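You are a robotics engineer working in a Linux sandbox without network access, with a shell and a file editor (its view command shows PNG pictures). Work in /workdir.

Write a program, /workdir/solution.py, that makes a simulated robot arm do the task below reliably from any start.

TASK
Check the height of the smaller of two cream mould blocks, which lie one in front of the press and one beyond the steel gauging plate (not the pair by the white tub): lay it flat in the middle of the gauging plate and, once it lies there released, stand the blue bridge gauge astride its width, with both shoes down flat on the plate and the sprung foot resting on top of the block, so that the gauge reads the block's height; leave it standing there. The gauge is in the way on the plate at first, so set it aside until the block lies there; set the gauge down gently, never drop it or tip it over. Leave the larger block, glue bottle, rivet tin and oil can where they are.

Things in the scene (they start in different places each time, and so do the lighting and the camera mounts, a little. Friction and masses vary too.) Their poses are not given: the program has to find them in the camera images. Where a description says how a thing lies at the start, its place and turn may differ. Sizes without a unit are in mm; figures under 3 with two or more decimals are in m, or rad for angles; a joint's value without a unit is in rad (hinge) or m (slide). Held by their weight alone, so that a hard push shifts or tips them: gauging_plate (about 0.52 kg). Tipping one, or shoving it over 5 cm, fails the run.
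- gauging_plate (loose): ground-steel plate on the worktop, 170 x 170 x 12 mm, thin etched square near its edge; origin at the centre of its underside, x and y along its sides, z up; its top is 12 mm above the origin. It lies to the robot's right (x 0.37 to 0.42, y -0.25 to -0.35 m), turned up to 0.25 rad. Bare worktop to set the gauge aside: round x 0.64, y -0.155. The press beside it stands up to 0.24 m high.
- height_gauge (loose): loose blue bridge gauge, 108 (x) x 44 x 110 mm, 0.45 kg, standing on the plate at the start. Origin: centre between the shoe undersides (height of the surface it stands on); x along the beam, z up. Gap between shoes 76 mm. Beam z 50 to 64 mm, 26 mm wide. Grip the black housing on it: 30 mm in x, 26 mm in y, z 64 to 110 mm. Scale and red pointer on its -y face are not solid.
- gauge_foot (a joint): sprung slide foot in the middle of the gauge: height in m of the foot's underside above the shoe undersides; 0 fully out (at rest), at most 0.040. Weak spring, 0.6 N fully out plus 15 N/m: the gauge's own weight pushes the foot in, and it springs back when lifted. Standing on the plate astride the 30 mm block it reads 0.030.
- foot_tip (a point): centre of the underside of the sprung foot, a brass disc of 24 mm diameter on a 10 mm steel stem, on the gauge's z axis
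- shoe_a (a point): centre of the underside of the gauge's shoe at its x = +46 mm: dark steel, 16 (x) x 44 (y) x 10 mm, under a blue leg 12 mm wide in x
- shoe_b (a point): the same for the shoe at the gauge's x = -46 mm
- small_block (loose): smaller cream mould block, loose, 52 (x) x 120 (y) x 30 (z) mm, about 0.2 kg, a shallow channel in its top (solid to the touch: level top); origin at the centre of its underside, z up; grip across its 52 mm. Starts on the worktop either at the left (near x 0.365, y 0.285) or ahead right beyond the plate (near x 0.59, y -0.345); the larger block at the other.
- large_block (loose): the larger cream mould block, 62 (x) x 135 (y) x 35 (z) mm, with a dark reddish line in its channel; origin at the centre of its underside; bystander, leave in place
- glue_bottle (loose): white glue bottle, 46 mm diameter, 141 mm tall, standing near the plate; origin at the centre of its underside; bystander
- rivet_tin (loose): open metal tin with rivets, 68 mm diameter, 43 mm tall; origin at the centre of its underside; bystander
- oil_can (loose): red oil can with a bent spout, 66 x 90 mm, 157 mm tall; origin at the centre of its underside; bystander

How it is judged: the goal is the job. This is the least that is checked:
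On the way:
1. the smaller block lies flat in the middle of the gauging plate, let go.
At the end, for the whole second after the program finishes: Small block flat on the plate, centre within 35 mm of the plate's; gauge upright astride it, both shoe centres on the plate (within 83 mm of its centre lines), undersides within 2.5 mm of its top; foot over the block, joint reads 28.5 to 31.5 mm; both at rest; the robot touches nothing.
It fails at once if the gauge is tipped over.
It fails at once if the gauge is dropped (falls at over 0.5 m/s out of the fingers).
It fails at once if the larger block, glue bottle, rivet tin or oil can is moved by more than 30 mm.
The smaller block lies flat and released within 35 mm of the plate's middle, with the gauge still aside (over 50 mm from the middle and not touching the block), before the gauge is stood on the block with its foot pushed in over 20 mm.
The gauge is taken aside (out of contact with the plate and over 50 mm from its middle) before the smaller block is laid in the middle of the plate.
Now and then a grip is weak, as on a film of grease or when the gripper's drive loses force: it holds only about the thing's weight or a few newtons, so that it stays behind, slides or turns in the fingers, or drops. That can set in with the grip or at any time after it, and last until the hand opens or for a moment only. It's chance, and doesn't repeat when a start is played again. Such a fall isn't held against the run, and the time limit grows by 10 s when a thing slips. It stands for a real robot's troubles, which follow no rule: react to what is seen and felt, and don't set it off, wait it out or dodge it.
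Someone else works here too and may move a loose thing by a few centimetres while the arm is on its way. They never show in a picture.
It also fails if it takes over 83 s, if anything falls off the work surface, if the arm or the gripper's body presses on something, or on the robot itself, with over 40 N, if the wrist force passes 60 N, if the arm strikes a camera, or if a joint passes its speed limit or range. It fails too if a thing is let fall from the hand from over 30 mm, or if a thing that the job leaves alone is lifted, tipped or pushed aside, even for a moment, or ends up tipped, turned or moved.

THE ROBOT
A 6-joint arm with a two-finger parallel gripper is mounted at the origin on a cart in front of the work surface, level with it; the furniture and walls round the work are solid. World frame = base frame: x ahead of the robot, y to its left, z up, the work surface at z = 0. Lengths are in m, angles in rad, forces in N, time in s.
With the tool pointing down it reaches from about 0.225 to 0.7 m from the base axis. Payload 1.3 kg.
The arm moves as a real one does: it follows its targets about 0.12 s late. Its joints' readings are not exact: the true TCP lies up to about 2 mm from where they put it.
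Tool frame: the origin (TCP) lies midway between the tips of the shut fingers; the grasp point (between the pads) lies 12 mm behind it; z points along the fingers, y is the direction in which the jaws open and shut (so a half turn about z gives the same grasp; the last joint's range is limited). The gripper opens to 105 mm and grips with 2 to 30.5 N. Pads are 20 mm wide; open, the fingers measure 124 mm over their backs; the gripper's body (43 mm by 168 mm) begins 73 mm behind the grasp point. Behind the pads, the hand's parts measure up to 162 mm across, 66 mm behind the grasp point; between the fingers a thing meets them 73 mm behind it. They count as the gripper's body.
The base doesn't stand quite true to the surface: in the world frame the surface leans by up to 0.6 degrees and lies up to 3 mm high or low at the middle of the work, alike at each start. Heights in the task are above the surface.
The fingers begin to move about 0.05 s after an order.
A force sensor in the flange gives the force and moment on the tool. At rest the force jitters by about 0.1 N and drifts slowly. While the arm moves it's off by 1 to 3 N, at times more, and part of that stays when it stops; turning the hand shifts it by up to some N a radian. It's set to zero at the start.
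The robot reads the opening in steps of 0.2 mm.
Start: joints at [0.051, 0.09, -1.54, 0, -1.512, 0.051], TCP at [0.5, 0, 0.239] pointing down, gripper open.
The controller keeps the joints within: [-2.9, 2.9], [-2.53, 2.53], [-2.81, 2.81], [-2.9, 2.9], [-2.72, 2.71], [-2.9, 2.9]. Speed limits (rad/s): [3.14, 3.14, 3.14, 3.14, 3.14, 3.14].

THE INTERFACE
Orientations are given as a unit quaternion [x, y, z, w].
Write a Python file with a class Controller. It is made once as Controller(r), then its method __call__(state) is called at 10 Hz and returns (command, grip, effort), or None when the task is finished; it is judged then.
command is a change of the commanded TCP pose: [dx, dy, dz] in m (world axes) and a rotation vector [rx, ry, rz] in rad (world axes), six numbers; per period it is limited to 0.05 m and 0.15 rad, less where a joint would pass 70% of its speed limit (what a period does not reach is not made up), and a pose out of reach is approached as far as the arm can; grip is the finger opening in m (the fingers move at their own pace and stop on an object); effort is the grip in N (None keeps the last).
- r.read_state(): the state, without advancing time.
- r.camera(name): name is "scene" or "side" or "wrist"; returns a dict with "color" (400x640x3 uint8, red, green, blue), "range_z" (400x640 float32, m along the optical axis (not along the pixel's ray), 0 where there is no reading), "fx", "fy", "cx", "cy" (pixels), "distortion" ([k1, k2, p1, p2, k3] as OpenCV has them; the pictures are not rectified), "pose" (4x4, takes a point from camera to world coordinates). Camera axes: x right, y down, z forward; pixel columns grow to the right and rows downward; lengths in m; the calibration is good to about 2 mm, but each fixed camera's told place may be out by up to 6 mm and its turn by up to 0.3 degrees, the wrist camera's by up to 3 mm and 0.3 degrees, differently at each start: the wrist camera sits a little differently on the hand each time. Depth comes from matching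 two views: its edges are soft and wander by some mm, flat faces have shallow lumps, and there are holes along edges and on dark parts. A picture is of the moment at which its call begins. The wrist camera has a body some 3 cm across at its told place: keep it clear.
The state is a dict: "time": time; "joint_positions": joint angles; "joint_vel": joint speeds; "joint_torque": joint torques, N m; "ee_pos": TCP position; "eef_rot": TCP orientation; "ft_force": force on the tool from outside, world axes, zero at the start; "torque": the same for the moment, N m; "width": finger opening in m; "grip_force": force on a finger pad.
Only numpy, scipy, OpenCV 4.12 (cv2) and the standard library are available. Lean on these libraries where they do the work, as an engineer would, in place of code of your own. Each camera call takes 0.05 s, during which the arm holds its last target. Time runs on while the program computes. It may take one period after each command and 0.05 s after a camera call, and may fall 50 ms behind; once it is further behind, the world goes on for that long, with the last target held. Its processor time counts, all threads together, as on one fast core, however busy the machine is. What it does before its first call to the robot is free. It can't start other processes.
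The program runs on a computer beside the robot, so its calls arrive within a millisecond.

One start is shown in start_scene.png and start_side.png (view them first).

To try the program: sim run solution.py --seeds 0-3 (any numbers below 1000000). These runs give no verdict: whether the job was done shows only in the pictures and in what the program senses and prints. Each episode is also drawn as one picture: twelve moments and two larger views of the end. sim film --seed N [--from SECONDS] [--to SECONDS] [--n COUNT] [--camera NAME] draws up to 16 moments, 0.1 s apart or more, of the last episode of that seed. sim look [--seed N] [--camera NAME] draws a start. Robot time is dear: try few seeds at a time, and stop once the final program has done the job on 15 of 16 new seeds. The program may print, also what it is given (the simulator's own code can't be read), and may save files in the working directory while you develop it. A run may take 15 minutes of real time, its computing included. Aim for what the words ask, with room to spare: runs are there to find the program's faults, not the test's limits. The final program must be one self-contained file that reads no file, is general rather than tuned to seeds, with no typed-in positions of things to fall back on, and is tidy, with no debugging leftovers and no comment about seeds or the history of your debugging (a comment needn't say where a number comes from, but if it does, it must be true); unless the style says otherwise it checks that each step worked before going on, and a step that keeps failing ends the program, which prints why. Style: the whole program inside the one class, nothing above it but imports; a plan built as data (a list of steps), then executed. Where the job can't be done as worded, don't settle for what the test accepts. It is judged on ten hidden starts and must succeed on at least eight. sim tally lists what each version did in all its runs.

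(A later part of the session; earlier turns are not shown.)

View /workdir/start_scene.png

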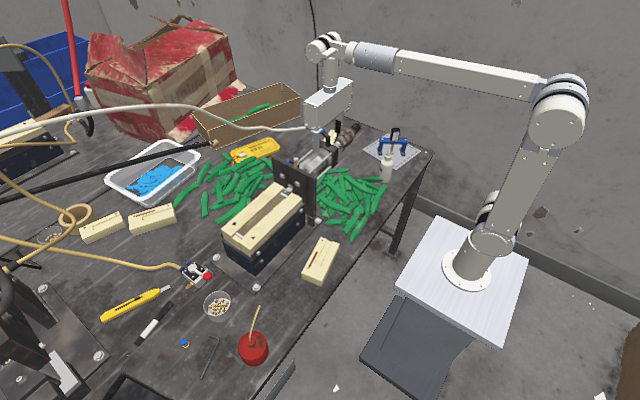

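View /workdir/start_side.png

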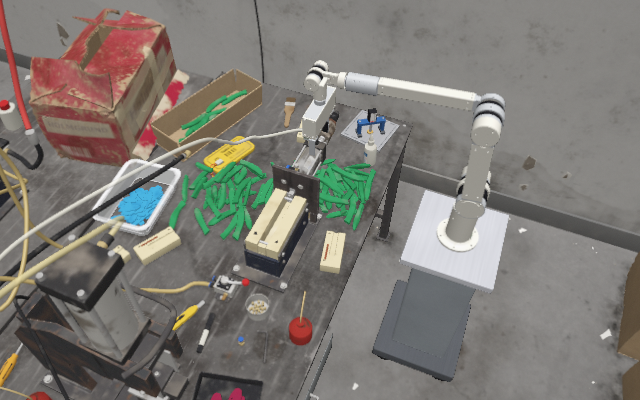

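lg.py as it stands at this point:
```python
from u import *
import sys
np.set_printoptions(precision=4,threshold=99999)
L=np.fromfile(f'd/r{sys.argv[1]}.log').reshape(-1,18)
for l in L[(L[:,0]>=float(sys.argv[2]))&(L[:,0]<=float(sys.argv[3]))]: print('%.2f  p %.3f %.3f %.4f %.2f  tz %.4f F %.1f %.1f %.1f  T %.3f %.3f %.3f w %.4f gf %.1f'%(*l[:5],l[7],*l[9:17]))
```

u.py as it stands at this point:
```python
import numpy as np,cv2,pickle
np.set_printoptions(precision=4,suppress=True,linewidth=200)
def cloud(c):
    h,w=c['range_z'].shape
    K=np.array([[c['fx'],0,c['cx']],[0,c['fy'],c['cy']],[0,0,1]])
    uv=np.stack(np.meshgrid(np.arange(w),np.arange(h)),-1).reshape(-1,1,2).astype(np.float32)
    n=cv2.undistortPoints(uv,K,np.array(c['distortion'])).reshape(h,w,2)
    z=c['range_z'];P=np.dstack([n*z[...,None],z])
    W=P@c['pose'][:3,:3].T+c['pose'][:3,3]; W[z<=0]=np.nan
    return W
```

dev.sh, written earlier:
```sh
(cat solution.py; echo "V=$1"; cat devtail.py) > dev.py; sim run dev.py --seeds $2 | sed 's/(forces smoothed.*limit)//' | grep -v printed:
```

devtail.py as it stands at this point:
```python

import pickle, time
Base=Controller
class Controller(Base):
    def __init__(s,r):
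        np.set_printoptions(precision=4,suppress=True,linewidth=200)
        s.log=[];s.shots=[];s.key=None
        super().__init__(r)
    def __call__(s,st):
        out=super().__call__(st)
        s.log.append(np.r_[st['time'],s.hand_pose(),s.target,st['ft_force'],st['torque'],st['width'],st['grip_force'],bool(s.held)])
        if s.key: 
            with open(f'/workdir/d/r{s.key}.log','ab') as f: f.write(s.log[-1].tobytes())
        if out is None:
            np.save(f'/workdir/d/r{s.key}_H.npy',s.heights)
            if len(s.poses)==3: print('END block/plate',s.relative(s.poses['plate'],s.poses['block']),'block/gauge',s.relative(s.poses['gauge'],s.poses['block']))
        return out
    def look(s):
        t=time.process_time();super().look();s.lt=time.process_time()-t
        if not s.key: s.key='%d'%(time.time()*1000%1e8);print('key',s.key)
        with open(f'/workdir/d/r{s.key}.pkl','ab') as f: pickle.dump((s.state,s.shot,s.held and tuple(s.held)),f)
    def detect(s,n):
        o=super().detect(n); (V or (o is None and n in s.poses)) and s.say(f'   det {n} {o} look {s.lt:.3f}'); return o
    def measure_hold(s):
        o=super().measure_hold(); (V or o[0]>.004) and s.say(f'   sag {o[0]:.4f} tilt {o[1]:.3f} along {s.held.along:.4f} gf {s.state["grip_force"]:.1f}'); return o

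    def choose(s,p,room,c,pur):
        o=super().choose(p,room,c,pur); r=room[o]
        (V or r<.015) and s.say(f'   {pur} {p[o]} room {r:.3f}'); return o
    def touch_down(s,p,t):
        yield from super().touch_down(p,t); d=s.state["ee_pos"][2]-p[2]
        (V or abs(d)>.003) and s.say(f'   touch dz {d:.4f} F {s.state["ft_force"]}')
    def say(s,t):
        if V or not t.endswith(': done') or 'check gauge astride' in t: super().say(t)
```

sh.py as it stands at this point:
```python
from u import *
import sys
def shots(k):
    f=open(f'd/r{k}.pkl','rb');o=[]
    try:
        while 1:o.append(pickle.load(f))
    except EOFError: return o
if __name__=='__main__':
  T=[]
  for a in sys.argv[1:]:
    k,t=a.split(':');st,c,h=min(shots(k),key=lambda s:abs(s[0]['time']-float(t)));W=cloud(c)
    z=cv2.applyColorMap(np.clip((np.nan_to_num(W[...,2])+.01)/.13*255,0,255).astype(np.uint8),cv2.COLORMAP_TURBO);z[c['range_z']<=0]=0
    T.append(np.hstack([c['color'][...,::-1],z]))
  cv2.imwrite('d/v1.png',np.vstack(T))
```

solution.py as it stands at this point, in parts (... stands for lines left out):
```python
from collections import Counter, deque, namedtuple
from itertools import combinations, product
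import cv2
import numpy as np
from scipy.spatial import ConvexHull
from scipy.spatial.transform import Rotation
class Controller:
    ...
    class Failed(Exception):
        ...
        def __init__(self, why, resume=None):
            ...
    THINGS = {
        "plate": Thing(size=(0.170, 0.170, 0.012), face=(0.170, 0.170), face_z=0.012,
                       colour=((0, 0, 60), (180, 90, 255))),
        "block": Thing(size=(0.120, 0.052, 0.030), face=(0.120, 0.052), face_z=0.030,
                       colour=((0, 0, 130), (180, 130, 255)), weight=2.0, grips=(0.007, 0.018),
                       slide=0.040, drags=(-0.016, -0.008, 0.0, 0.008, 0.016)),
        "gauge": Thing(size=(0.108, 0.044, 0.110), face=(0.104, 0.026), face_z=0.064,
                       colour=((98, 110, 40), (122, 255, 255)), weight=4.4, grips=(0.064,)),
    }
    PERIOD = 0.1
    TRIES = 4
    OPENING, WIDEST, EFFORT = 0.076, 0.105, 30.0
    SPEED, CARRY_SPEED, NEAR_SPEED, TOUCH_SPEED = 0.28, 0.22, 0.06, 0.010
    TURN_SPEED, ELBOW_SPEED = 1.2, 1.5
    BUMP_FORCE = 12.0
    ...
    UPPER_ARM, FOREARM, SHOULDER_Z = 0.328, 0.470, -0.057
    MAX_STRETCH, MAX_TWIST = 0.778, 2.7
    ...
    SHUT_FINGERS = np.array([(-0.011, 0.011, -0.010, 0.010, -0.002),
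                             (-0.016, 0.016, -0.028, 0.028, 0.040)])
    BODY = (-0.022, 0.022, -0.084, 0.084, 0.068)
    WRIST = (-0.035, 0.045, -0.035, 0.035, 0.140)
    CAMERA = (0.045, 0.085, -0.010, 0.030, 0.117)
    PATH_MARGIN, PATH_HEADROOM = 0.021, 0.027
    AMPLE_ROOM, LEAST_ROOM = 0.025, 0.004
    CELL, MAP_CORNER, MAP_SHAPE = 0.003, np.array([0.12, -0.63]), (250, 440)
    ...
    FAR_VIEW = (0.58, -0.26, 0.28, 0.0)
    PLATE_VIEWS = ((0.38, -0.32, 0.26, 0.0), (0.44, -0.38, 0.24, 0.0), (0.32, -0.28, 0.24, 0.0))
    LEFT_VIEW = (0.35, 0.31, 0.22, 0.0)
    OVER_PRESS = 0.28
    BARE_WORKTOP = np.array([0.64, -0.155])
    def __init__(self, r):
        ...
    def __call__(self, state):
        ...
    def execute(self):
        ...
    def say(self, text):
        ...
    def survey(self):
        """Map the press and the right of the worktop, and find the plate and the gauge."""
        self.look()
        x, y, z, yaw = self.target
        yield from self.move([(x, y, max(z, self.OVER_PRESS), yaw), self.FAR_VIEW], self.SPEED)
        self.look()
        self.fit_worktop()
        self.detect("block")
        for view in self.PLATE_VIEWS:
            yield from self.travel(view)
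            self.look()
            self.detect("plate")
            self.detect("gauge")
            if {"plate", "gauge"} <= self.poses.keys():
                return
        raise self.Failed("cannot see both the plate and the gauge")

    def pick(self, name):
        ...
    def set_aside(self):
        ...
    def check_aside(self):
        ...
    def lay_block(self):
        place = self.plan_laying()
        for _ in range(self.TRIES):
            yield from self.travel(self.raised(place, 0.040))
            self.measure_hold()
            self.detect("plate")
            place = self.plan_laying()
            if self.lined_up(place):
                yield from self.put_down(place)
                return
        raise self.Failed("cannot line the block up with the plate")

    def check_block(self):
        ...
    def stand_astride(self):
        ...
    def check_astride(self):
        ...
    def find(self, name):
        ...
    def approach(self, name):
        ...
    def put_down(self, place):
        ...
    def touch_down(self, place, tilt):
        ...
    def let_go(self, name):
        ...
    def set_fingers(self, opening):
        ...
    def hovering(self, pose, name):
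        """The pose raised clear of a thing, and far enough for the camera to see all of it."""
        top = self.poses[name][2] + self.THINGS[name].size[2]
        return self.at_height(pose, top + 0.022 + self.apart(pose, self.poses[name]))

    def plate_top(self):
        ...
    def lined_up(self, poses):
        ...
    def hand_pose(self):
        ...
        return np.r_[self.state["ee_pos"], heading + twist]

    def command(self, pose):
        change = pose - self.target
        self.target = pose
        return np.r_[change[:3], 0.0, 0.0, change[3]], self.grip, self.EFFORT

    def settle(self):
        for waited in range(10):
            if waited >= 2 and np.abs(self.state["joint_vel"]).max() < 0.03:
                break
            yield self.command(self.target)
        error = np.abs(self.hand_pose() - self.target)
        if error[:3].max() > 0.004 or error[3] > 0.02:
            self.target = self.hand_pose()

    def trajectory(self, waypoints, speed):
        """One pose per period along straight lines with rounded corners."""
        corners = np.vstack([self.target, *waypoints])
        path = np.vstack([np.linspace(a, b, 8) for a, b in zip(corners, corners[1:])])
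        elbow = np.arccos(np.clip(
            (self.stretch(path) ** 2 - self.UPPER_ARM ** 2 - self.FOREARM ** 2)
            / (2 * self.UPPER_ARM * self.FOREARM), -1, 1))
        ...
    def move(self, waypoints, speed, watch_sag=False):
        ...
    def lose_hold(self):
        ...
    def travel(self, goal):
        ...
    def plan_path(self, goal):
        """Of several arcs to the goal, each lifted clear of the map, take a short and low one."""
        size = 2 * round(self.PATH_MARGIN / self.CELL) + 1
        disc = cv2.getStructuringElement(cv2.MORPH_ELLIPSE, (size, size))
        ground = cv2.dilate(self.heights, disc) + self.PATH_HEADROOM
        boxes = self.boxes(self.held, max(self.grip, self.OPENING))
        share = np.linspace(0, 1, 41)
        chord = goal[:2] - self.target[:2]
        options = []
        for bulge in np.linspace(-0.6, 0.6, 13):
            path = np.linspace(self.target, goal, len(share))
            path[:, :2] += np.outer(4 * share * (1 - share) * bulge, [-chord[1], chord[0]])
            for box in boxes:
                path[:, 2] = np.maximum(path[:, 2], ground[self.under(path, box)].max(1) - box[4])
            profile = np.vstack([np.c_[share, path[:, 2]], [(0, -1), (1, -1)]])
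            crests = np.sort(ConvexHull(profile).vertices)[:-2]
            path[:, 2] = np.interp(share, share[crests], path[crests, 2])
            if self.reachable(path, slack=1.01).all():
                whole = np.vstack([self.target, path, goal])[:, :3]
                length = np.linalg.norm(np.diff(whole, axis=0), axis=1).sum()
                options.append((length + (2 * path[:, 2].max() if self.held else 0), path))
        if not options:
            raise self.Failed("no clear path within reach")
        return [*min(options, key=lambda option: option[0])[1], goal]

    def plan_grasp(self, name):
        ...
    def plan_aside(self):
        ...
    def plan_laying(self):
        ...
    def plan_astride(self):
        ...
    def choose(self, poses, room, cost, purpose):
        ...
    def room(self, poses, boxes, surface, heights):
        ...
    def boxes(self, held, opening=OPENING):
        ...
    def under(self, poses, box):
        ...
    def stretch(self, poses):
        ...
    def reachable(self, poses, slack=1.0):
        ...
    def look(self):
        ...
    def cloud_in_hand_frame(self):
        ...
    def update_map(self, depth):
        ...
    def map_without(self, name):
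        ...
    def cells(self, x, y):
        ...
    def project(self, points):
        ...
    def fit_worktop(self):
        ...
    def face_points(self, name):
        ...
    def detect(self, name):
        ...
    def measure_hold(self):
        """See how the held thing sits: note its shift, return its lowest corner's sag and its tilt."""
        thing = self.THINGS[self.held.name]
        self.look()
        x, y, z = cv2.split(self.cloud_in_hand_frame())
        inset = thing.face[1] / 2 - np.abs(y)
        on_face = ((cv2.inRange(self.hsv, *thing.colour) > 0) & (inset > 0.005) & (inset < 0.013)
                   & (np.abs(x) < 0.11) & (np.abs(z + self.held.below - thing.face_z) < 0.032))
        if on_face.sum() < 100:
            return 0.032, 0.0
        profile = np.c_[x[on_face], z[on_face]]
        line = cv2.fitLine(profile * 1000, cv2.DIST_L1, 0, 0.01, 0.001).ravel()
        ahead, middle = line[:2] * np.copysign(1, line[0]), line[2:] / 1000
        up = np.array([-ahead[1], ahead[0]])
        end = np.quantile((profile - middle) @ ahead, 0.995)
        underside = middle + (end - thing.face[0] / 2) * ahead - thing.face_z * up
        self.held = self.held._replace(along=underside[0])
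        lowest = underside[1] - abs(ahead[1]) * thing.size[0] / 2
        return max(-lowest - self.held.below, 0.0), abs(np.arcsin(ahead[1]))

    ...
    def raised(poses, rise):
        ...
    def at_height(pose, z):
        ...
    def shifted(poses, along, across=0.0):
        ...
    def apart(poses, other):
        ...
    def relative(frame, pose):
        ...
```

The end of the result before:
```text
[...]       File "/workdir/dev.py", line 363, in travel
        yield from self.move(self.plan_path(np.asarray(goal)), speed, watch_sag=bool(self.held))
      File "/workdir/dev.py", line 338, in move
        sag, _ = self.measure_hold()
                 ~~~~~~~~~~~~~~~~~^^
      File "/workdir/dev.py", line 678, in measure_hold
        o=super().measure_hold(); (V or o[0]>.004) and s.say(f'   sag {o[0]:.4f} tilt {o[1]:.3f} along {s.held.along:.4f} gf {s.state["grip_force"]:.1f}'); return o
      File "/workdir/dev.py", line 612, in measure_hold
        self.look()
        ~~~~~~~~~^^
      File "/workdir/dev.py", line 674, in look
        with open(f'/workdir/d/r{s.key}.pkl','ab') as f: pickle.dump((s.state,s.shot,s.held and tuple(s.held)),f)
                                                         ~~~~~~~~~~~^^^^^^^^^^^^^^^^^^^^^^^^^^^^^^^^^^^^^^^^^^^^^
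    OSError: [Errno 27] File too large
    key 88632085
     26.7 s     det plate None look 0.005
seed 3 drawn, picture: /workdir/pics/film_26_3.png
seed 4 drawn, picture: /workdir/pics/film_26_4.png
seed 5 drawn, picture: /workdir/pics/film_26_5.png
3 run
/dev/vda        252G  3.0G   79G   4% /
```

```bash
cd /workdir; sed -i "s|        with open(f'/workdir/d/r{s.key}.pkl','ab') as f: pickle.dump|        s.n=getattr(s,'n',0)\n        if abs(s.state['joint_vel']).max()>.035 and s.held or s.n>33: return\n        s.n+=1\n&|" devtail.py
python3 lg.py 88591809 20 21.5; python3 lg.py 88591809 27.5 29; python3 - <<'E'
import numpy as np
L=np.fromfile('/workdir/d/r88631370.log').reshape(-1,18);d=np.linalg.norm(L[3:,9:12]-L[:-3,9:12],axis=1);print(L[3:,0][np.argsort(-d)[:6]],np.sort(-d)[:6])
E
python3 sh.py 88591809:21.4 88632085:26.7 88631846:18
```

View /workdir/d/v1.png

```text
20.05  p 0.362 0.226 0.0037 -1.50  tz 0.0060 F -7.0 1.0 -0.0  T 0.012 0.034 -0.111 w 0.0920 gf 0.0
20.15  p 0.362 0.226 0.0028 -1.50  tz 0.0060 F -6.9 0.8 0.0  T 0.001 0.034 -0.112 w 0.0920 gf 0.0
20.25  p 0.362 0.226 0.0028 -1.50  tz 0.0060 F -6.5 0.8 0.2  T 0.004 0.035 -0.109 w 0.0920 gf 0.0
20.35  p 0.362 0.226 0.0028 -1.50  tz 0.0060 F -6.5 0.7 0.0  T 0.005 0.038 -0.111 w 0.0871 gf 0.0
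20.45  p 0.362 0.226 0.0028 -1.50  tz 0.0060 F -6.5 1.0 -0.0  T 0.001 0.026 -0.105 w 0.0673 gf 0.0
20.55  p 0.363 0.227 0.0028 -1.50  tz 0.0060 F -5.8 0.8 -0.4  T 0.005 -0.095 -0.107 w 0.0518 gf 30.0
20.65  p 0.363 0.227 0.0028 -1.50  tz 0.0080 F -6.5 0.7 0.4  T 0.003 -0.004 -0.104 w 0.0518 gf 30.0
20.75  p 0.363 0.227 0.0028 -1.50  tz 0.0120 F -6.5 0.6 0.5  T 0.002 -0.008 -0.098 w 0.0518 gf 30.0
20.85  p 0.362 0.226 0.0029 -1.50  tz 0.0170 F -6.0 1.0 0.1  T 0.165 -0.116 -0.113 w 0.0518 gf 30.0
20.95  p 0.360 0.225 0.0047 -1.50  tz 0.0200 F -6.5 0.5 -2.5  T 0.020 -0.001 -0.114 w 0.0518 gf 30.0
21.05  p 0.359 0.224 0.0089 -1.50  tz 0.0210 F -6.5 0.7 -2.1  T 0.017 0.036 -0.101 w 0.0518 gf 30.0
21.15  p 0.360 0.225 0.0132 -1.50  tz 0.0210 F -6.4 0.9 -3.0  T 0.025 0.033 -0.101 w 0.0518 gf 30.0
21.25  p 0.361 0.226 0.0160 -1.50  tz 0.0210 F -6.5 0.7 -2.4  T 0.027 0.021 -0.112 w 0.0518 gf 30.0
21.35  p 0.362 0.226 0.0169 -1.50  tz 0.0241 F -6.8 1.1 -2.1  T 0.022 0.029 -0.104 w 0.0518 gf 30.0
21.50  p 0.362 0.226 0.0181 -1.50  tz 0.0383 F -7.1 0.9 -2.8  T 0.017 0.036 -0.115 w 0.0518 gf 30.0
27.50  p 0.408 -0.338 0.0233 -1.63  tz 0.0204 F -7.2 1.2 -1.7  T 0.011 0.030 -0.118 w 0.0518 gf 30.0
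27.60  p 0.408 -0.338 0.0223 -1.63  tz 0.0194 F -6.7 1.3 -1.8  T 0.006 0.041 -0.124 w 0.0518 gf 30.0
27.70  p 0.408 -0.338 0.0213 -1.63  tz 0.0184 F -6.7 1.2 -1.6  T 0.009 0.029 -0.105 w 0.0518 gf 30.0
27.80  p 0.408 -0.338 0.0203 -1.63  tz 0.0174 F -7.1 1.2 -1.8  T -0.000 0.037 -0.118 w 0.0518 gf 30.0
27.90  p 0.408 -0.338 0.0193 -1.63  tz 0.0164 F -6.8 1.3 -1.9  T 0.015 0.043 -0.121 w 0.0518 gf 30.0
28.00  p 0.408 -0.338 0.0183 -1.63  tz 0.0154 F -6.9 1.2 -1.6  T 0.008 0.036 -0.114 w 0.0518 gf 30.0
28.10  p 0.408 -0.338 0.0173 -1.63  tz 0.0144 F -6.4 1.5 -1.5  T 0.019 0.028 -0.108 w 0.0518 gf 30.0
28.20  p 0.408 -0.339 0.0168 -1.63  tz 0.0134 F -7.1 2.0 1.6  T 0.016 0.134 -0.101 w 0.0518 gf 30.0
28.30  p 0.408 -0.339 0.0168 -1.63  tz 0.0148 F -7.6 2.2 5.3  T 0.156 0.402 -0.128 w 0.0518 gf 29.9
28.40  p 0.408 -0.339 0.0168 -1.63  tz 0.0148 F -7.9 2.5 7.5  T 0.209 0.526 -0.121 w 0.0518 gf 29.9
28.50  p 0.408 -0.339 0.0161 -1.63  tz 0.0148 F -6.5 1.4 0.1  T 0.008 0.036 -0.107 w 0.0568 gf 0.0
28.60  p 0.408 -0.339 0.0158 -1.63  tz 0.0148 F -6.6 1.0 0.4  T -0.001 0.036 -0.106 w 0.0726 gf 0.0
28.70  p 0.408 -0.339 0.0157 -1.63  tz 0.0148 F -6.7 1.2 -0.1  T 0.026 0.035 -0.108 w 0.0755 gf 0.0
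28.80  p 0.408 -0.339 0.0157 -1.63  tz 0.0188 F -6.9 1.2 0.2  T 0.004 0.044 -0.114 w 0.0759 gf 0.0
28.90  p 0.408 -0.338 0.0157 -1.63  tz 0.0268 F -6.5 1.3 0.2  T 0.006 0.036 -0.110 w 0.0759 gf 0.0
29.00  p 0.406 -0.337 0.0161 -1.63  tz 0.0388 F -6.2 1.8 0.1  T 0.010 0.048 -0.115 w 0.0759 gf 0.0
[23.55 23.45 34.8  23.25 34.9  29.2 ] [-12.49907187 -10.61109655  -8.2998267   -7.82290988  -7.39083986
  -7.37600752]
Traceback (most recent call last):
  File "/workdir/sh.py", line 11, in <module>
    k,t=a.split(':');st,c,h=min(shots(k),key=lambda s:abs(s[0]['time']-float(t)));W=cloud(c)
                                ~~~~~^^^
  File "/workdir/sh.py", line 6, in shots
    while 1:o.append(pickle.load(f))
                     ~~~~~~~~~~~^^^
_pickle.UnpicklingError: pickle data was truncated
```

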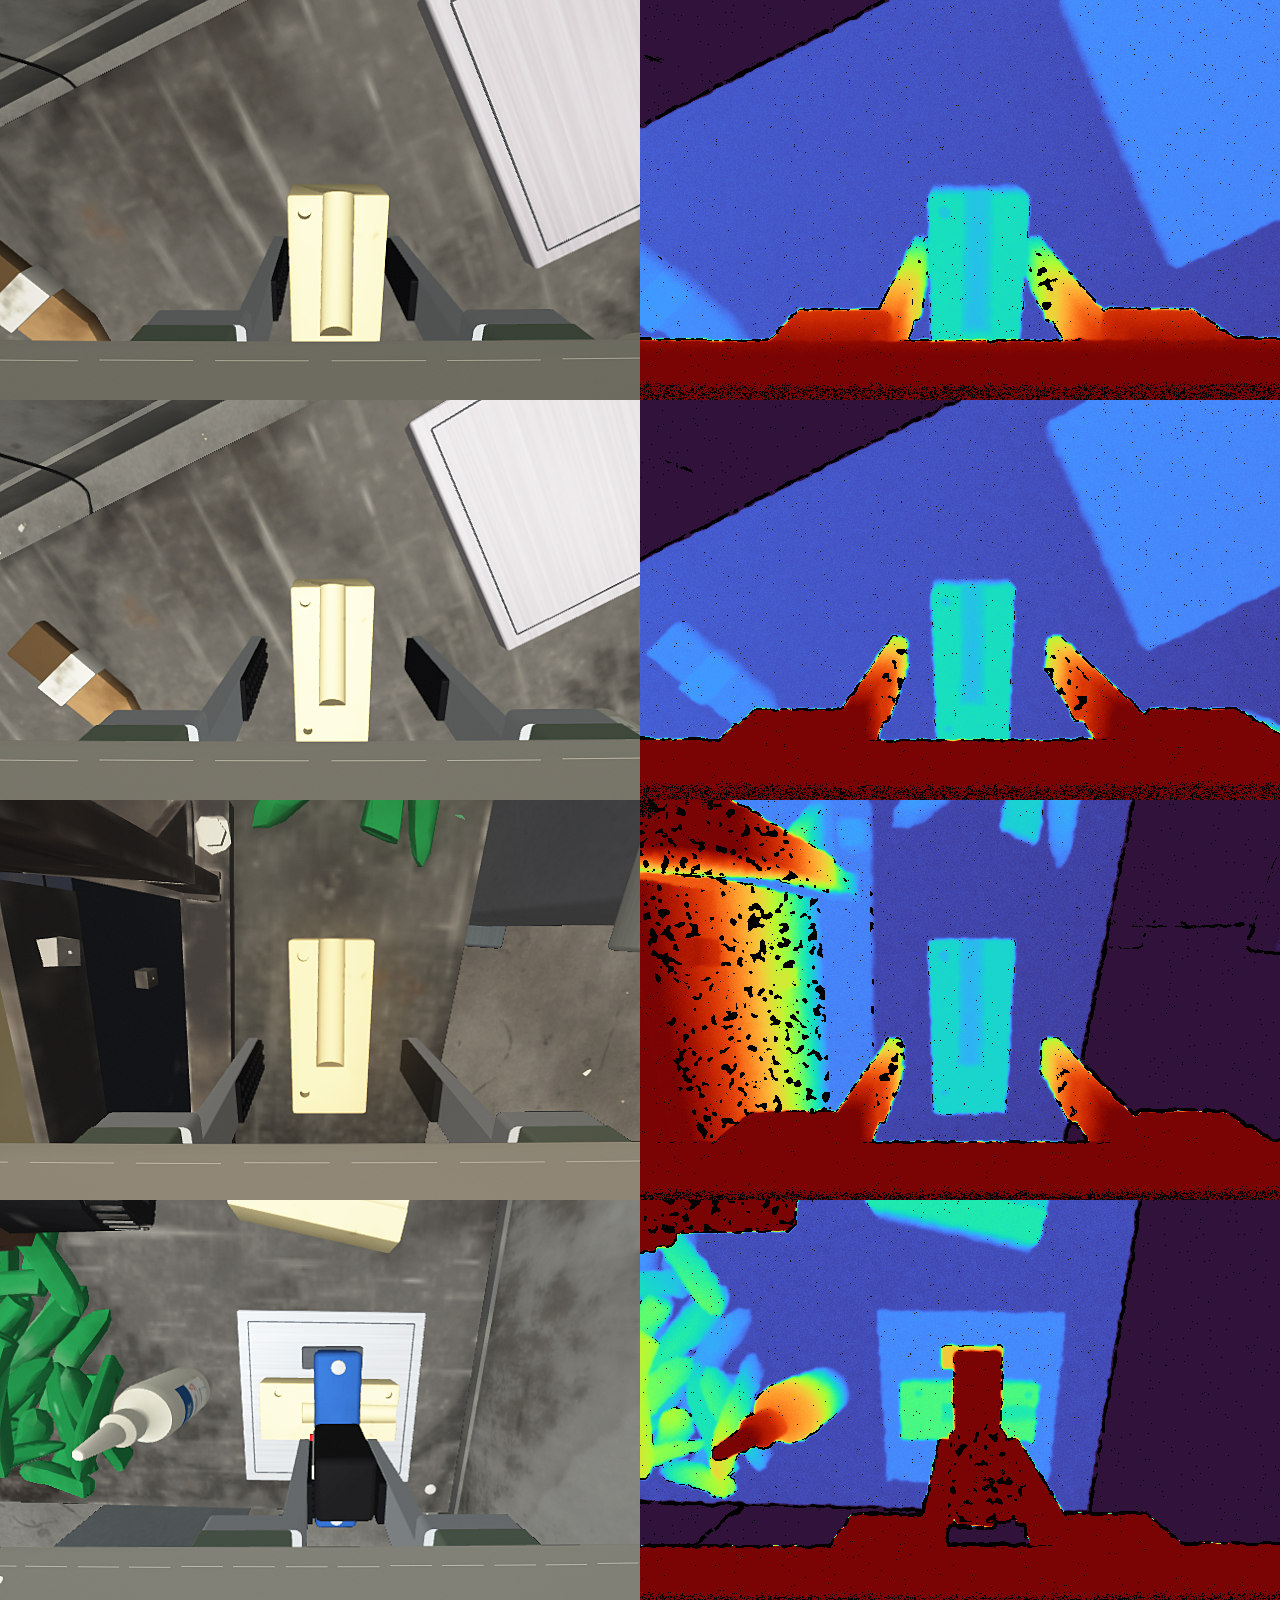

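```bash
cd /workdir; sed -i 's/except EOFError/except Exception/' sh.py; head -9 p2.py > ph.py; cat ph.py - > p3.py <<'E'
fn('settle','''
    def settle(self):
        """Wait for the arm to rest at its target; if it stays short, go on from where it is."""
        for _ in range(10):
            yield self.command(self.target)
            error = np.abs(self.hand_pose() - self.target)
            arrived = error[:3].max() < 0.003 and error[3] < 0.02
            if arrived and np.abs(self.state["joint_vel"]).max() < 0.03:
                return
        self.target = self.hand_pose()
''')
open('solution.py','w').write(s)
E
python3 p3.py; python3 lg.py 88631370 22.8 23.8; python3 sh.py 88632085:26.7 88631846:18 88631370:15.9
```

View /workdir/d/v1.png

```text
22.85  p 0.397 -0.390 0.0199 -1.46  tz 0.0146 F -0.7 -2.6 4.2  T 0.294 0.208 0.081 w 0.0518 gf 30.0
22.95  p 0.397 -0.390 0.0187 -1.46  tz 0.0136 F 0.1 -3.4 5.0  T 0.190 0.061 0.035 w 0.0518 gf 30.0
23.05  p 0.397 -0.390 0.0176 -1.46  tz 0.0126 F -0.2 -2.1 6.5  T 0.433 0.033 0.043 w 0.0518 gf 30.0
23.15  p 0.397 -0.390 0.0176 -1.46  tz 0.0156 F -1.4 -0.9 9.8  T 0.612 0.202 0.064 w 0.0518 gf 30.0
23.25  p 0.397 -0.390 0.0176 -1.46  tz 0.0156 F -1.8 -0.1 11.8  T 0.749 0.250 0.082 w 0.0518 gf 30.0
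23.35  p 0.397 -0.389 0.0163 -1.46  tz 0.0156 F 0.9 -2.8 -0.4  T -0.050 -0.017 -0.007 w 0.0568 gf 0.0
23.45  p 0.396 -0.388 0.0153 -1.46  tz 0.0156 F 0.1 -1.8 -0.7  T -0.015 0.015 0.014 w 0.0726 gf 0.0
23.55  p 0.396 -0.388 0.0153 -1.46  tz 0.0156 F 0.6 -1.9 -0.3  T -0.027 -0.001 0.018 w 0.0755 gf 0.0
23.65  p 0.395 -0.388 0.0153 -1.46  tz 0.0196 F 0.5 -1.9 -0.4  T -0.030 -0.008 0.002 w 0.0759 gf 0.0
23.75  p 0.395 -0.388 0.0153 -1.46  tz 0.0276 F 0.5 -2.0 -0.4  T -0.028 -0.002 -0.002 w 0.0759 gf 0.0
```

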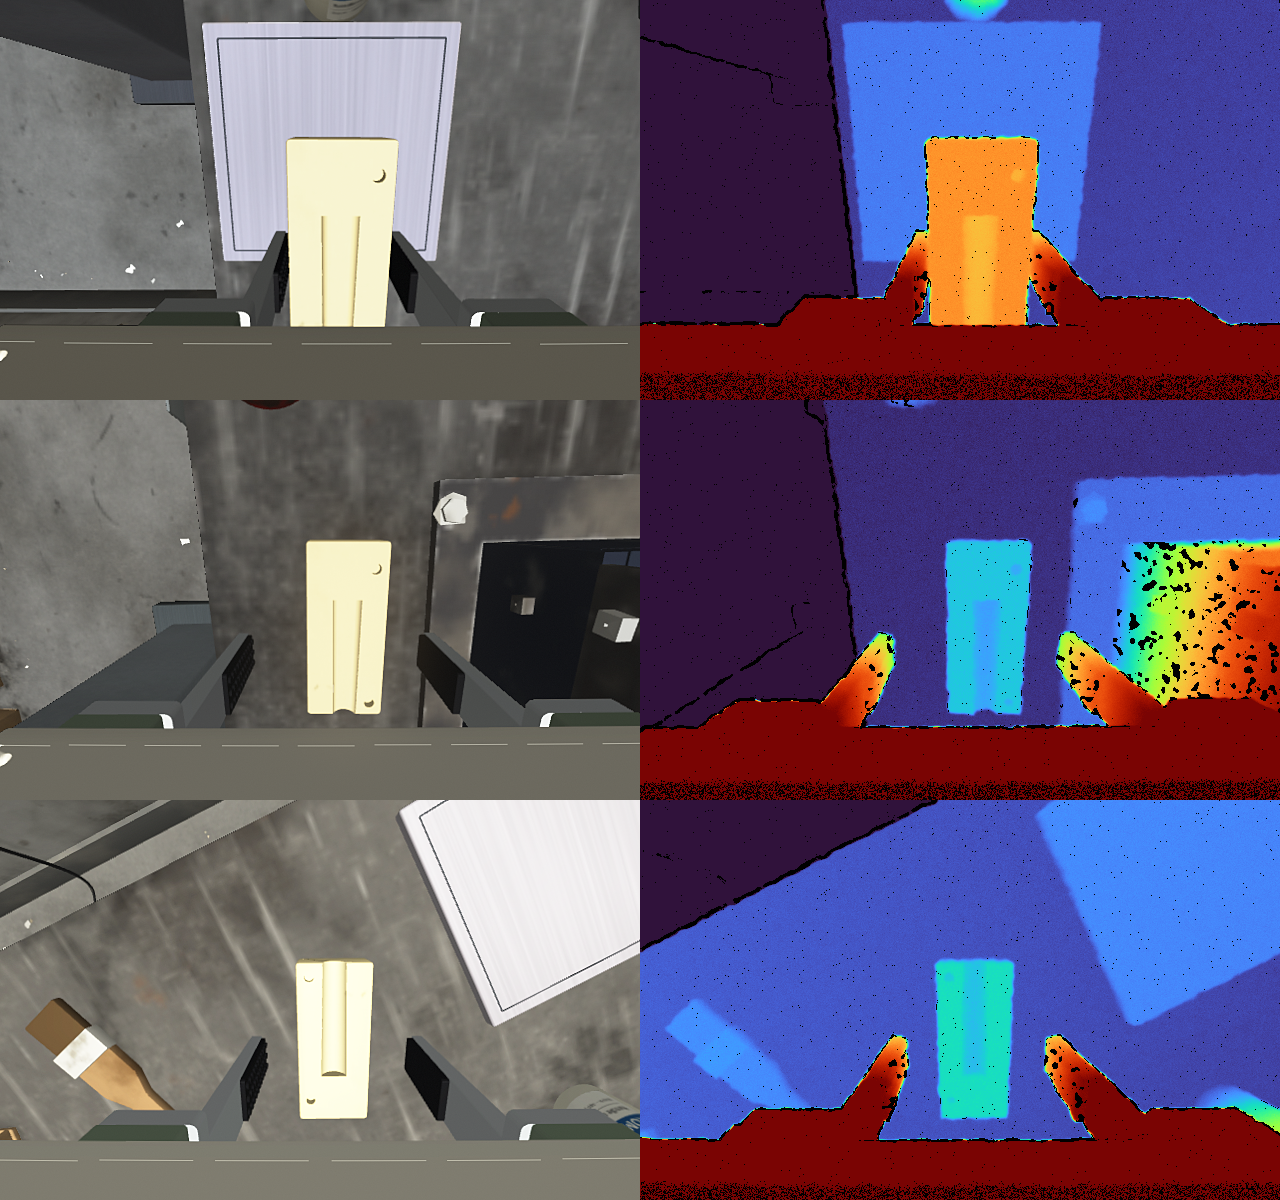

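```bash
cd /workdir; python3 lg.py 88632085 14 30 | awk 'NR%5==0'; cat > rp.py <<'E'
from u import *
from sh import shots
import sys
from solution import Controller
S=shots(sys.argv[1])
class R:
    def read_state(s): return S[0][0]
    def camera(s,n): return s.c
r=R();c=Controller(r)
for i,(st,sh,h) in enumerate(S):
    c.state=st;r.c=sh;c.held=h and c.Hold(*h);c.target=c.hand_pose();c.look()
    if i==1:c.fit_worktop()
    if i: print(round(st['time'],1),c.target,h and np.array(h[1:]),[c.detect(n) for n in('plate','gauge','block')])
    if len(sys.argv)>2 and st['time']>float(sys.argv[2])-.06: break
cv2.imwrite('d/map.png',cv2.resize(cv2.applyColorMap(np.clip(c.heights[::-1,::-1]/.2*255,0,255).astype(np.uint8),cv2.COLORMAP_TURBO),None,fx=3,fy=3,interpolation=0))
E
python3 rp.py 88632085
```

View /workdir/d/map.png

```text
14.45  p 0.618 -0.118 0.2314 0.23  tz 0.2652 F 0.6 -0.5 0.6  T -0.037 0.027 0.026 w 0.0759 gf 0.0
14.95  p 0.557 -0.018 0.2754 0.18  tz 0.2690 F 0.5 -0.7 -0.8  T -0.017 0.033 0.023 w 0.0759 gf 0.0
15.45  p 0.483 0.101 0.2700 0.11  tz 0.2588 F 0.0 -1.0 0.1  T -0.038 0.018 0.026 w 0.0759 gf 0.0
15.95  p 0.410 0.219 0.2512 0.05  tz 0.2320 F -1.0 -0.1 -0.8  T -0.035 0.004 0.015 w 0.0759 gf 0.0
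16.45  p 0.353 0.309 0.2294 0.00  tz 0.2200 F 0.7 0.2 0.1  T 0.011 0.023 -0.000 w 0.0759 gf 0.0
17.00  p 0.352 0.283 0.2201 0.00  tz 0.2289 F 1.4 1.5 2.0  T 0.050 0.003 0.005 w 0.0759 gf 0.0
17.50  p 0.359 0.146 0.2290 0.00  tz 0.2369 F -0.1 0.4 1.3  T 0.003 -0.030 -0.016 w 0.0759 gf 0.0
18.00  p 0.365 0.006 0.2361 0.00  tz 0.2448 F 0.7 0.1 -0.2  T -0.034 -0.020 0.007 w 0.0759 gf 0.0
18.50  p 0.369 -0.133 0.2452 0.00  tz 0.2528 F 2.1 -1.9 -0.3  T -0.013 0.006 -0.001 w 0.0759 gf 0.0
19.00  p 0.376 -0.271 0.2537 0.00  tz 0.2597 F 0.4 0.9 -1.2  T -0.027 -0.030 -0.015 w 0.0759 gf 0.0
19.55  p 0.380 -0.320 0.2563 0.01  tz 0.2378 F 0.4 0.4 0.4  T 0.017 0.002 -0.014 w 0.0759 gf 0.0
20.05  p 0.437 -0.351 0.1710 0.41  tz 0.1266 F -2.1 -1.3 0.7  T -0.053 0.064 0.046 w 0.0759 gf 0.0
20.55  p 0.508 -0.386 0.0636 0.90  tz 0.0500 F -1.7 -1.3 0.4  T -0.140 0.072 0.097 w 0.0759 gf 0.0
21.10  p 0.518 -0.389 0.0473 0.95  tz 0.0402 F -1.6 -2.1 0.8  T -0.139 0.119 0.091 w 0.0759 gf 0.0
21.60  p 0.516 -0.387 0.0203 0.96  tz 0.0168 F -2.1 -2.3 1.0  T -0.146 0.115 0.094 w 0.0759 gf 0.0
22.10  p 0.516 -0.387 0.0139 0.96  tz 0.0168 F -5.2 1.0 3.3  T -0.057 0.163 0.082 w 0.0518 gf 24.1
22.60  p 0.513 -0.385 0.0176 0.96  tz 0.0318 F -1.8 -2.4 -2.4  T -0.121 0.101 0.097 w 0.0518 gf 30.0
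23.21  p 0.515 -0.386 0.0353 0.96  tz 0.0579 F -2.9 -1.3 -3.8  T -0.112 0.112 0.086 w 0.0518 gf 30.0
23.81  p 0.454 -0.338 0.0840 1.24  tz 0.0960 F -1.6 -3.7 -5.5  T -0.217 0.094 0.117 w 0.0518 gf 30.0
24.41  p 0.385 -0.284 0.0986 1.56  tz 0.0706 F -1.6 -3.6 -1.8  T -0.221 0.114 0.082 w 0.0518 gf 30.0
25.01  p 0.381 -0.282 0.0694 1.57  tz 0.0894 F -0.9 -4.1 -2.5  T -0.277 0.028 0.090 w 0.0518 gf 30.0
25.61  p 0.382 -0.282 0.1566 1.57  tz 0.1776 F -1.9 -2.8 -3.0  T -0.176 0.082 0.090 w 0.0518 gf 30.0
26.16  p 0.382 -0.323 0.1361 1.56  tz 0.0874 F -4.0 -3.2 -1.4  T -0.272 0.125 0.079 w 0.0518 gf 30.0
26.71  p 0.381 -0.326 0.0697 1.56  tz 0.0732 F -1.9 -3.8 -2.6  T -0.238 0.117 0.085 w 0.0518 gf 30.0
27.31  p 0.382 -0.288 0.1060 1.56  tz 0.0833 F -1.2 -3.2 -1.7  T -0.242 0.017 0.090 w 0.0518 gf 30.0
27.86  p 0.380 -0.278 0.0691 1.56  tz 0.0751 F -1.6 -4.0 -2.8  T -0.251 0.107 0.088 w 0.0518 gf 30.0
28.46  p 0.380 -0.278 0.1310 1.56  tz 0.1720 F -1.0 -3.9 -3.4  T -0.237 0.083 0.091 w 0.0518 gf 30.0
29.06  p 0.382 -0.317 0.1587 1.56  tz 0.1111 F -0.8 -4.6 -3.4  T -0.311 0.077 0.093 w 0.0518 gf 30.0
1.6 [ 0.5806 -0.2591  0.2823  0.0006] None [None, None, None]
2.9 [ 0.3815 -0.3201  0.2611  0.0001] None [array([ 0.3805, -0.2795, -0.0026,  1.5697]), array([ 0.3629, -0.2859,  0.0094, -0.0754]), array([ 0.5171, -0.3882, -0.002 ,  0.9469])]
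3.9 [ 0.3635 -0.2866  0.1436 -0.0761] None [array([ 0.3806, -0.2792, -0.0022,  1.5583]), array([ 0.3644, -0.2853,  0.0099, -0.076 ]), None]
6.7 [ 0.3645 -0.2849  0.089  -0.0759] [0.    0.064] [None, None, None]
7.0 [ 0.3656 -0.284   0.0964 -0.0744] [-0.0007  0.064 ] [None, None, None]
7.3 [ 0.3888 -0.2744  0.1487 -0.0482] [-0.0012  0.064 ] [array([ 0.381 , -0.2792, -0.0022,  1.5691]), None, None]
7.7 [ 0.4191 -0.2598  0.209  -0.012 ] [-0.0005  0.064 ] [array([ 0.3808, -0.2802, -0.0024, -1.5691]), None, array([ 0.5179, -0.387 , -0.0017,  0.9467])]
8.0 [ 0.4558 -0.2425  0.2585  0.0312] [-0.0005  0.064 ] [None, None, array([ 0.5182, -0.3874, -0.0019,  0.9562])]
8.3 [ 0.5119 -0.2158  0.2736  0.098 ] [0.0002 0.064 ] [None, None, array([ 0.5172, -0.3873, -0.002 ,  0.93  ])]
8.7 [ 0.5714 -0.1875  0.2745  0.1687] [-0.0001  0.064 ] [None, None, array([ 0.5166, -0.3866, -0.002 ,  0.9433])]
9.1 [ 0.6262 -0.1616  0.2627  0.2311] [0.0001 0.064 ] [None, None, None]
9.4 [ 0.6423 -0.1554  0.205   0.2486] [0.0002 0.064 ] [None, None, None]
9.8 [ 0.6427 -0.1554  0.1385  0.2487] [-0.     0.064] [None, None, None]
10.2 [ 0.6408 -0.1551  0.0902  0.2495] [0.0001 0.064 ] [None, None, None]
13.8 [ 0.6406 -0.1549  0.1315  0.2502] None [None, array([ 0.6394, -0.1566, -0.0015,  0.2425]), None]
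13.8 [ 0.6406 -0.1549  0.1315  0.2502] None [None, array([ 0.6398, -0.1568, -0.0016,  0.2496]), None]
16.6 [ 0.3512  0.3102  0.2242 -0.0003] None [None, None, None]
19.4 [ 0.3789 -0.3191  0.2565  0.0003] None [array([ 0.3808, -0.2773, -0.0027,  1.5603]), None, array([ 0.5175, -0.3883, -0.002 ,  0.9499])]
20.9 [ 0.516  -0.389   0.0471  0.9482] None [None, None, array([ 0.5163, -0.3865, -0.0012,  0.9579])]
22.9 [ 0.5151 -0.3862  0.0277  0.9584] [0.    0.018] [None, None, None]
23.2 [ 0.5147 -0.3859  0.0353  0.9627] [0.0014 0.018 ] [None, None, None]
23.6 [ 0.4869 -0.3642  0.0684  1.0966] [0.0014 0.018 ] [None, None, None]
23.9 [ 0.4381 -0.3259  0.0913  1.3165] [0.0014 0.018 ] [None, None, None]
24.3 [ 0.3939 -0.2912  0.1076  1.5178] [0.0014 0.018 ] [array([ 0.3799, -0.2764, -0.0024,  1.5693]), None, None]
24.8 [ 0.3814 -0.2817  0.0696  1.5695] [0.0494 0.018 ] [array([ 0.3801, -0.2761, -0.0023, -0.0125]), None, None]
25.1 [ 0.378  -0.2794  0.0711  1.5695] [0.049 0.018] [array([ 0.3797, -0.2757, -0.0023,  1.55  ]), None, None]
25.5 [ 0.3804 -0.281   0.1304  1.5695] [0.0483 0.018 ] [array([ 0.3804, -0.2762, -0.0025, -0.0042]), None, None]
25.8 [ 0.3828 -0.2968  0.1795  1.5692] [0.0014 0.018 ] [None, None, None]
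26.2 [ 0.3823 -0.3235  0.1361  1.5589] [0.0012 0.018 ] [array([ 0.3803, -0.2763, -0.0026,  1.5578]), None, None]
26.7 [ 0.3805 -0.3259  0.0697  1.5583] [0.0013 0.018 ] [None, None, None]
27.0 [ 0.3785 -0.321   0.0716  1.5556] [0.0014 0.018 ] [array([ 0.3798, -0.2767, -0.0023,  1.5585]), None, None]
27.3 [ 0.3816 -0.2881  0.106   1.5583] [0.0014 0.018 ] [array([ 0.3805, -0.2766, -0.0024,  1.5574]), None, None]
27.9 [ 0.3803 -0.2779  0.0691  1.5579] [0.0013 0.018 ] [array([ 0.3803, -0.276 , -0.0023, -0.0153]), None, None]
28.1 [ 0.3775 -0.2759  0.0714  1.5581] [0.0488 0.018 ] [array([ 0.3801, -0.2751, -0.0023, -0.0251]), None, None]
28.5 [ 0.3802 -0.2775  0.131   1.5583] [0.0474 0.018 ] [array([ 0.3806, -0.2752, -0.0025, -0.001 ]), None, None]
28.8 [ 0.3827 -0.2936  0.1804  1.5604] [0.0014 0.018 ] [None, None, None]
```

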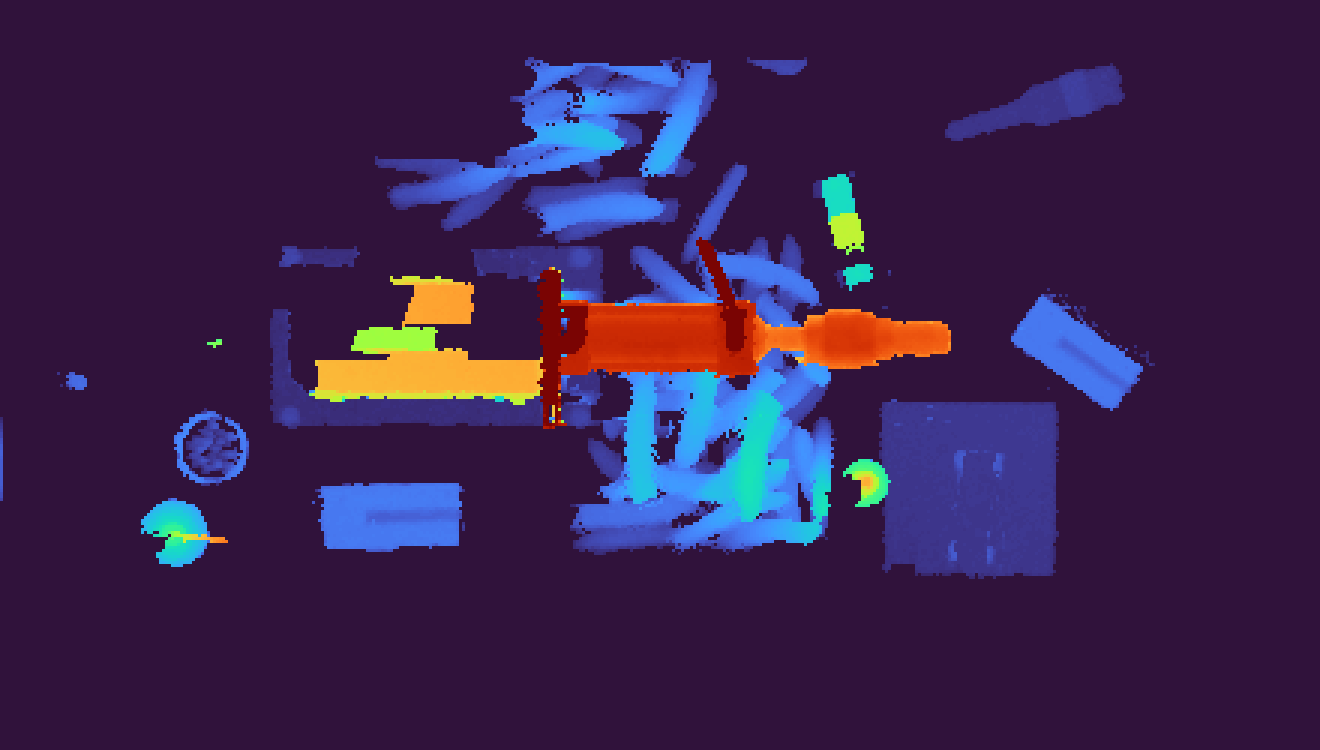

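```bash
cd /workdir; cat ph.py - > p4.py <<'E'
rep('''        profile = np.c_[x[on_face], z[on_face]]
''','''        profile = np.c_[x[on_face], z[on_face]][np.argsort(x[on_face])]
        profile = max(np.split(profile, 1 + np.flatnonzero(np.diff(profile[:, 0]) > 0.003)), key=len)
''')
rep('''            self.detect("plate")
            self.detect("gauge")
''','''            for name in self.THINGS:
                self.detect(name)
''')
rep('''        for bulge in np.linspace(-0.6, 0.6, 13):
''','''        for ahead, aside in product((-0.25, 0.0, 0.25), np.linspace(-0.6, 0.6, 11)):
            bulge = ahead * chord + aside * np.array([-chord[1], chord[0]])
''')
rep("np.outer(4 * share * (1 - share) * bulge, [-chord[1], chord[0]])","np.outer(4 * share * (1 - share), bulge)")
rep("top + 0.022 +","top + 0.026 +")
open('solution.py','w').write(s)
E
python3 p4.py; rm d/r*; sh dev.sh 0 4-11 | grep -v drawn
```

```text
seed 4: ran (41.7 s)
  peaks : {'wrist_N': 6.38, 'joint_speed': 0.39}
    key 88739676
     15.8 s     grip the block [0.3737 0.3239 0.0021 1.5349] room 0.012
     17.6 s     grip the block [0.3729 0.3233 0.0023 1.5432] room 0.012
     40.3 s  check gauge astride: done
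    END block/plate [-0.0021 -0.0011  0.0117 -0.5331] block/gauge [ 0.0003 -0.0027 -0.0002  1.5592]
seed 5: ran (36.45 s, 0.05 s of it while the program computed)
  peaks : {'wrist_N': 6.59, 'joint_speed': 0.46}
    key 88739888
     30.4 s     det plate None look 0.009
     35.0 s  check gauge astride: done
    END block/plate [ 0.0006 -0.002   0.0116 -0.0151] block/gauge [ 0.0003  0.0001 -0.0004  1.5683]
seed 6: ran (47.1 s)
  peaks : {'wrist_N': 7.54, 'joint_speed': 0.39}
    key 88740333
     19.6 s     sag 0.0061 tilt 0.013 along 0.0003 gf 30.0
     21.1 s     touch dz 0.0056 F [-6.4285 -2.389   4.9386]
     22.3 s  pick block: the grip gave way as the block was lifted
     45.7 s  check gauge astride: done
    END block/plate [ 0.002  -0.0008  0.0117 -1.5744] block/gauge [-0.0024  0.0018 -0.0005 -1.5483]
seed 7: ran (38.8 s)
  peaks : {'wrist_N': 6.45, 'joint_speed': 0.34}
    key 88740523
      2.9 s     det block None look 0.013
     15.6 s     grip the block [ 0.5964 -0.2883  0.0078 -1.4346] room 0.015
     21.4 s     det plate None look 0.009
     30.1 s     sag 0.0040 tilt 0.028 along 0.0008 gf 30.0
     30.4 s     sag 0.0046 tilt 0.036 along 0.0005 gf 30.0
     30.8 s     sag 0.0041 tilt 0.027 along 0.0009 gf 30.0
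     31.1 s     sag 0.0040 tilt 0.025 along 0.0011 gf 30.0
     31.4 s     sag 0.0040 tilt 0.024 along 0.0015 gf 30.0
     31.8 s     sag 0.0040 tilt 0.026 along 0.0012 gf 30.0
     32.1 s     sag 0.0040 tilt 0.028 along 0.0008 gf 30.0
     32.7 s     sag 0.0041 tilt 0.026 along 0.0011 gf 30.0
     32.7 s     sag 0.0041 tilt 0.025 along 0.0005 gf 30.0
     35.2 s     touch dz 0.0032 F [-5.0814 -1.1313  4.3749]
     37.4 s  check gauge astride: done
    END block/plate [-0.0027  0.0022  0.0118  1.6252] block/gauge [-0.0013  0.0025 -0.0002  1.5496]
seed 8: ran (38.15 s)
  peaks : {'wrist_N': 5.42, 'joint_speed': 0.38}; upsets: ['small_block was moved 16 mm at 7.9 s']
    key 88782126
      2.9 s     det block None look 0.012
     36.8 s  check gauge astride: done
    END block/plate [-0.003  -0.0021  0.0116 -0.0102] block/gauge [-0.003   0.0014 -0.0001  1.5786]
seed 9: ran (43.15 s, 0.05 s of it while the program computed)
  peaks : {'wrist_N': 6.22, 'joint_speed': 0.47}; upsets: ['small_block was moved 22 mm at 16.6 s']
    key 88786189
     41.8 s  check gauge astride: done
    END block/plate [0.0009 0.0018 0.0115 2.8766] block/gauge [-0.0009  0.0009 -0.0003  1.5789]
seed 10: ran (42.3 s)
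  peaks : {'wrist_N': 5.66, 'joint_speed': 0.42}
    key 88789680
     25.1 s     sag 0.0043 tilt 0.015 along 0.0003 gf 30.0
     25.5 s     sag 0.0045 tilt 0.018 along 0.0005 gf 30.0
     25.5 s     sag 0.0046 tilt 0.017 along 0.0003 gf 30.0
     27.8 s     touch dz 0.0035 F [2.0537 2.0846 4.5639]
     40.9 s  check gauge astride: done
    END block/plate [ 0.0038 -0.0011  0.0117  1.5625] block/gauge [-0.0034  0.0032 -0.0002  1.568 ]
seed 11: ran (43.4 s)
  peaks : {'wrist_N': 6.52, 'joint_speed': 0.42}
    key 88795268
     10.6 s     sag 0.0052 tilt 0.023 along 0.0008 gf 30.0
     12.5 s     touch dz 0.0046 F [0.8273 0.8975 4.2858]
     20.8 s     lay the block [ 0.4812 -0.3056  0.0185  0.065 ] room 0.010
     25.6 s     lay the block [ 0.4817 -0.3047  0.0186  0.0617] room 0.007
     34.1 s     stand the gauge [ 0.4832 -0.3083  0.0756  1.6222] room 0.010
     37.3 s     stand the gauge [ 0.4874 -0.3093  0.0753  1.6387] room 0.009
     42.0 s  check gauge astride: done
    END block/plate [-0.0011  0.006   0.0117 -1.4427] block/gauge [-0.0017 -0.0025 -0.0002  1.5619]
8 run
```

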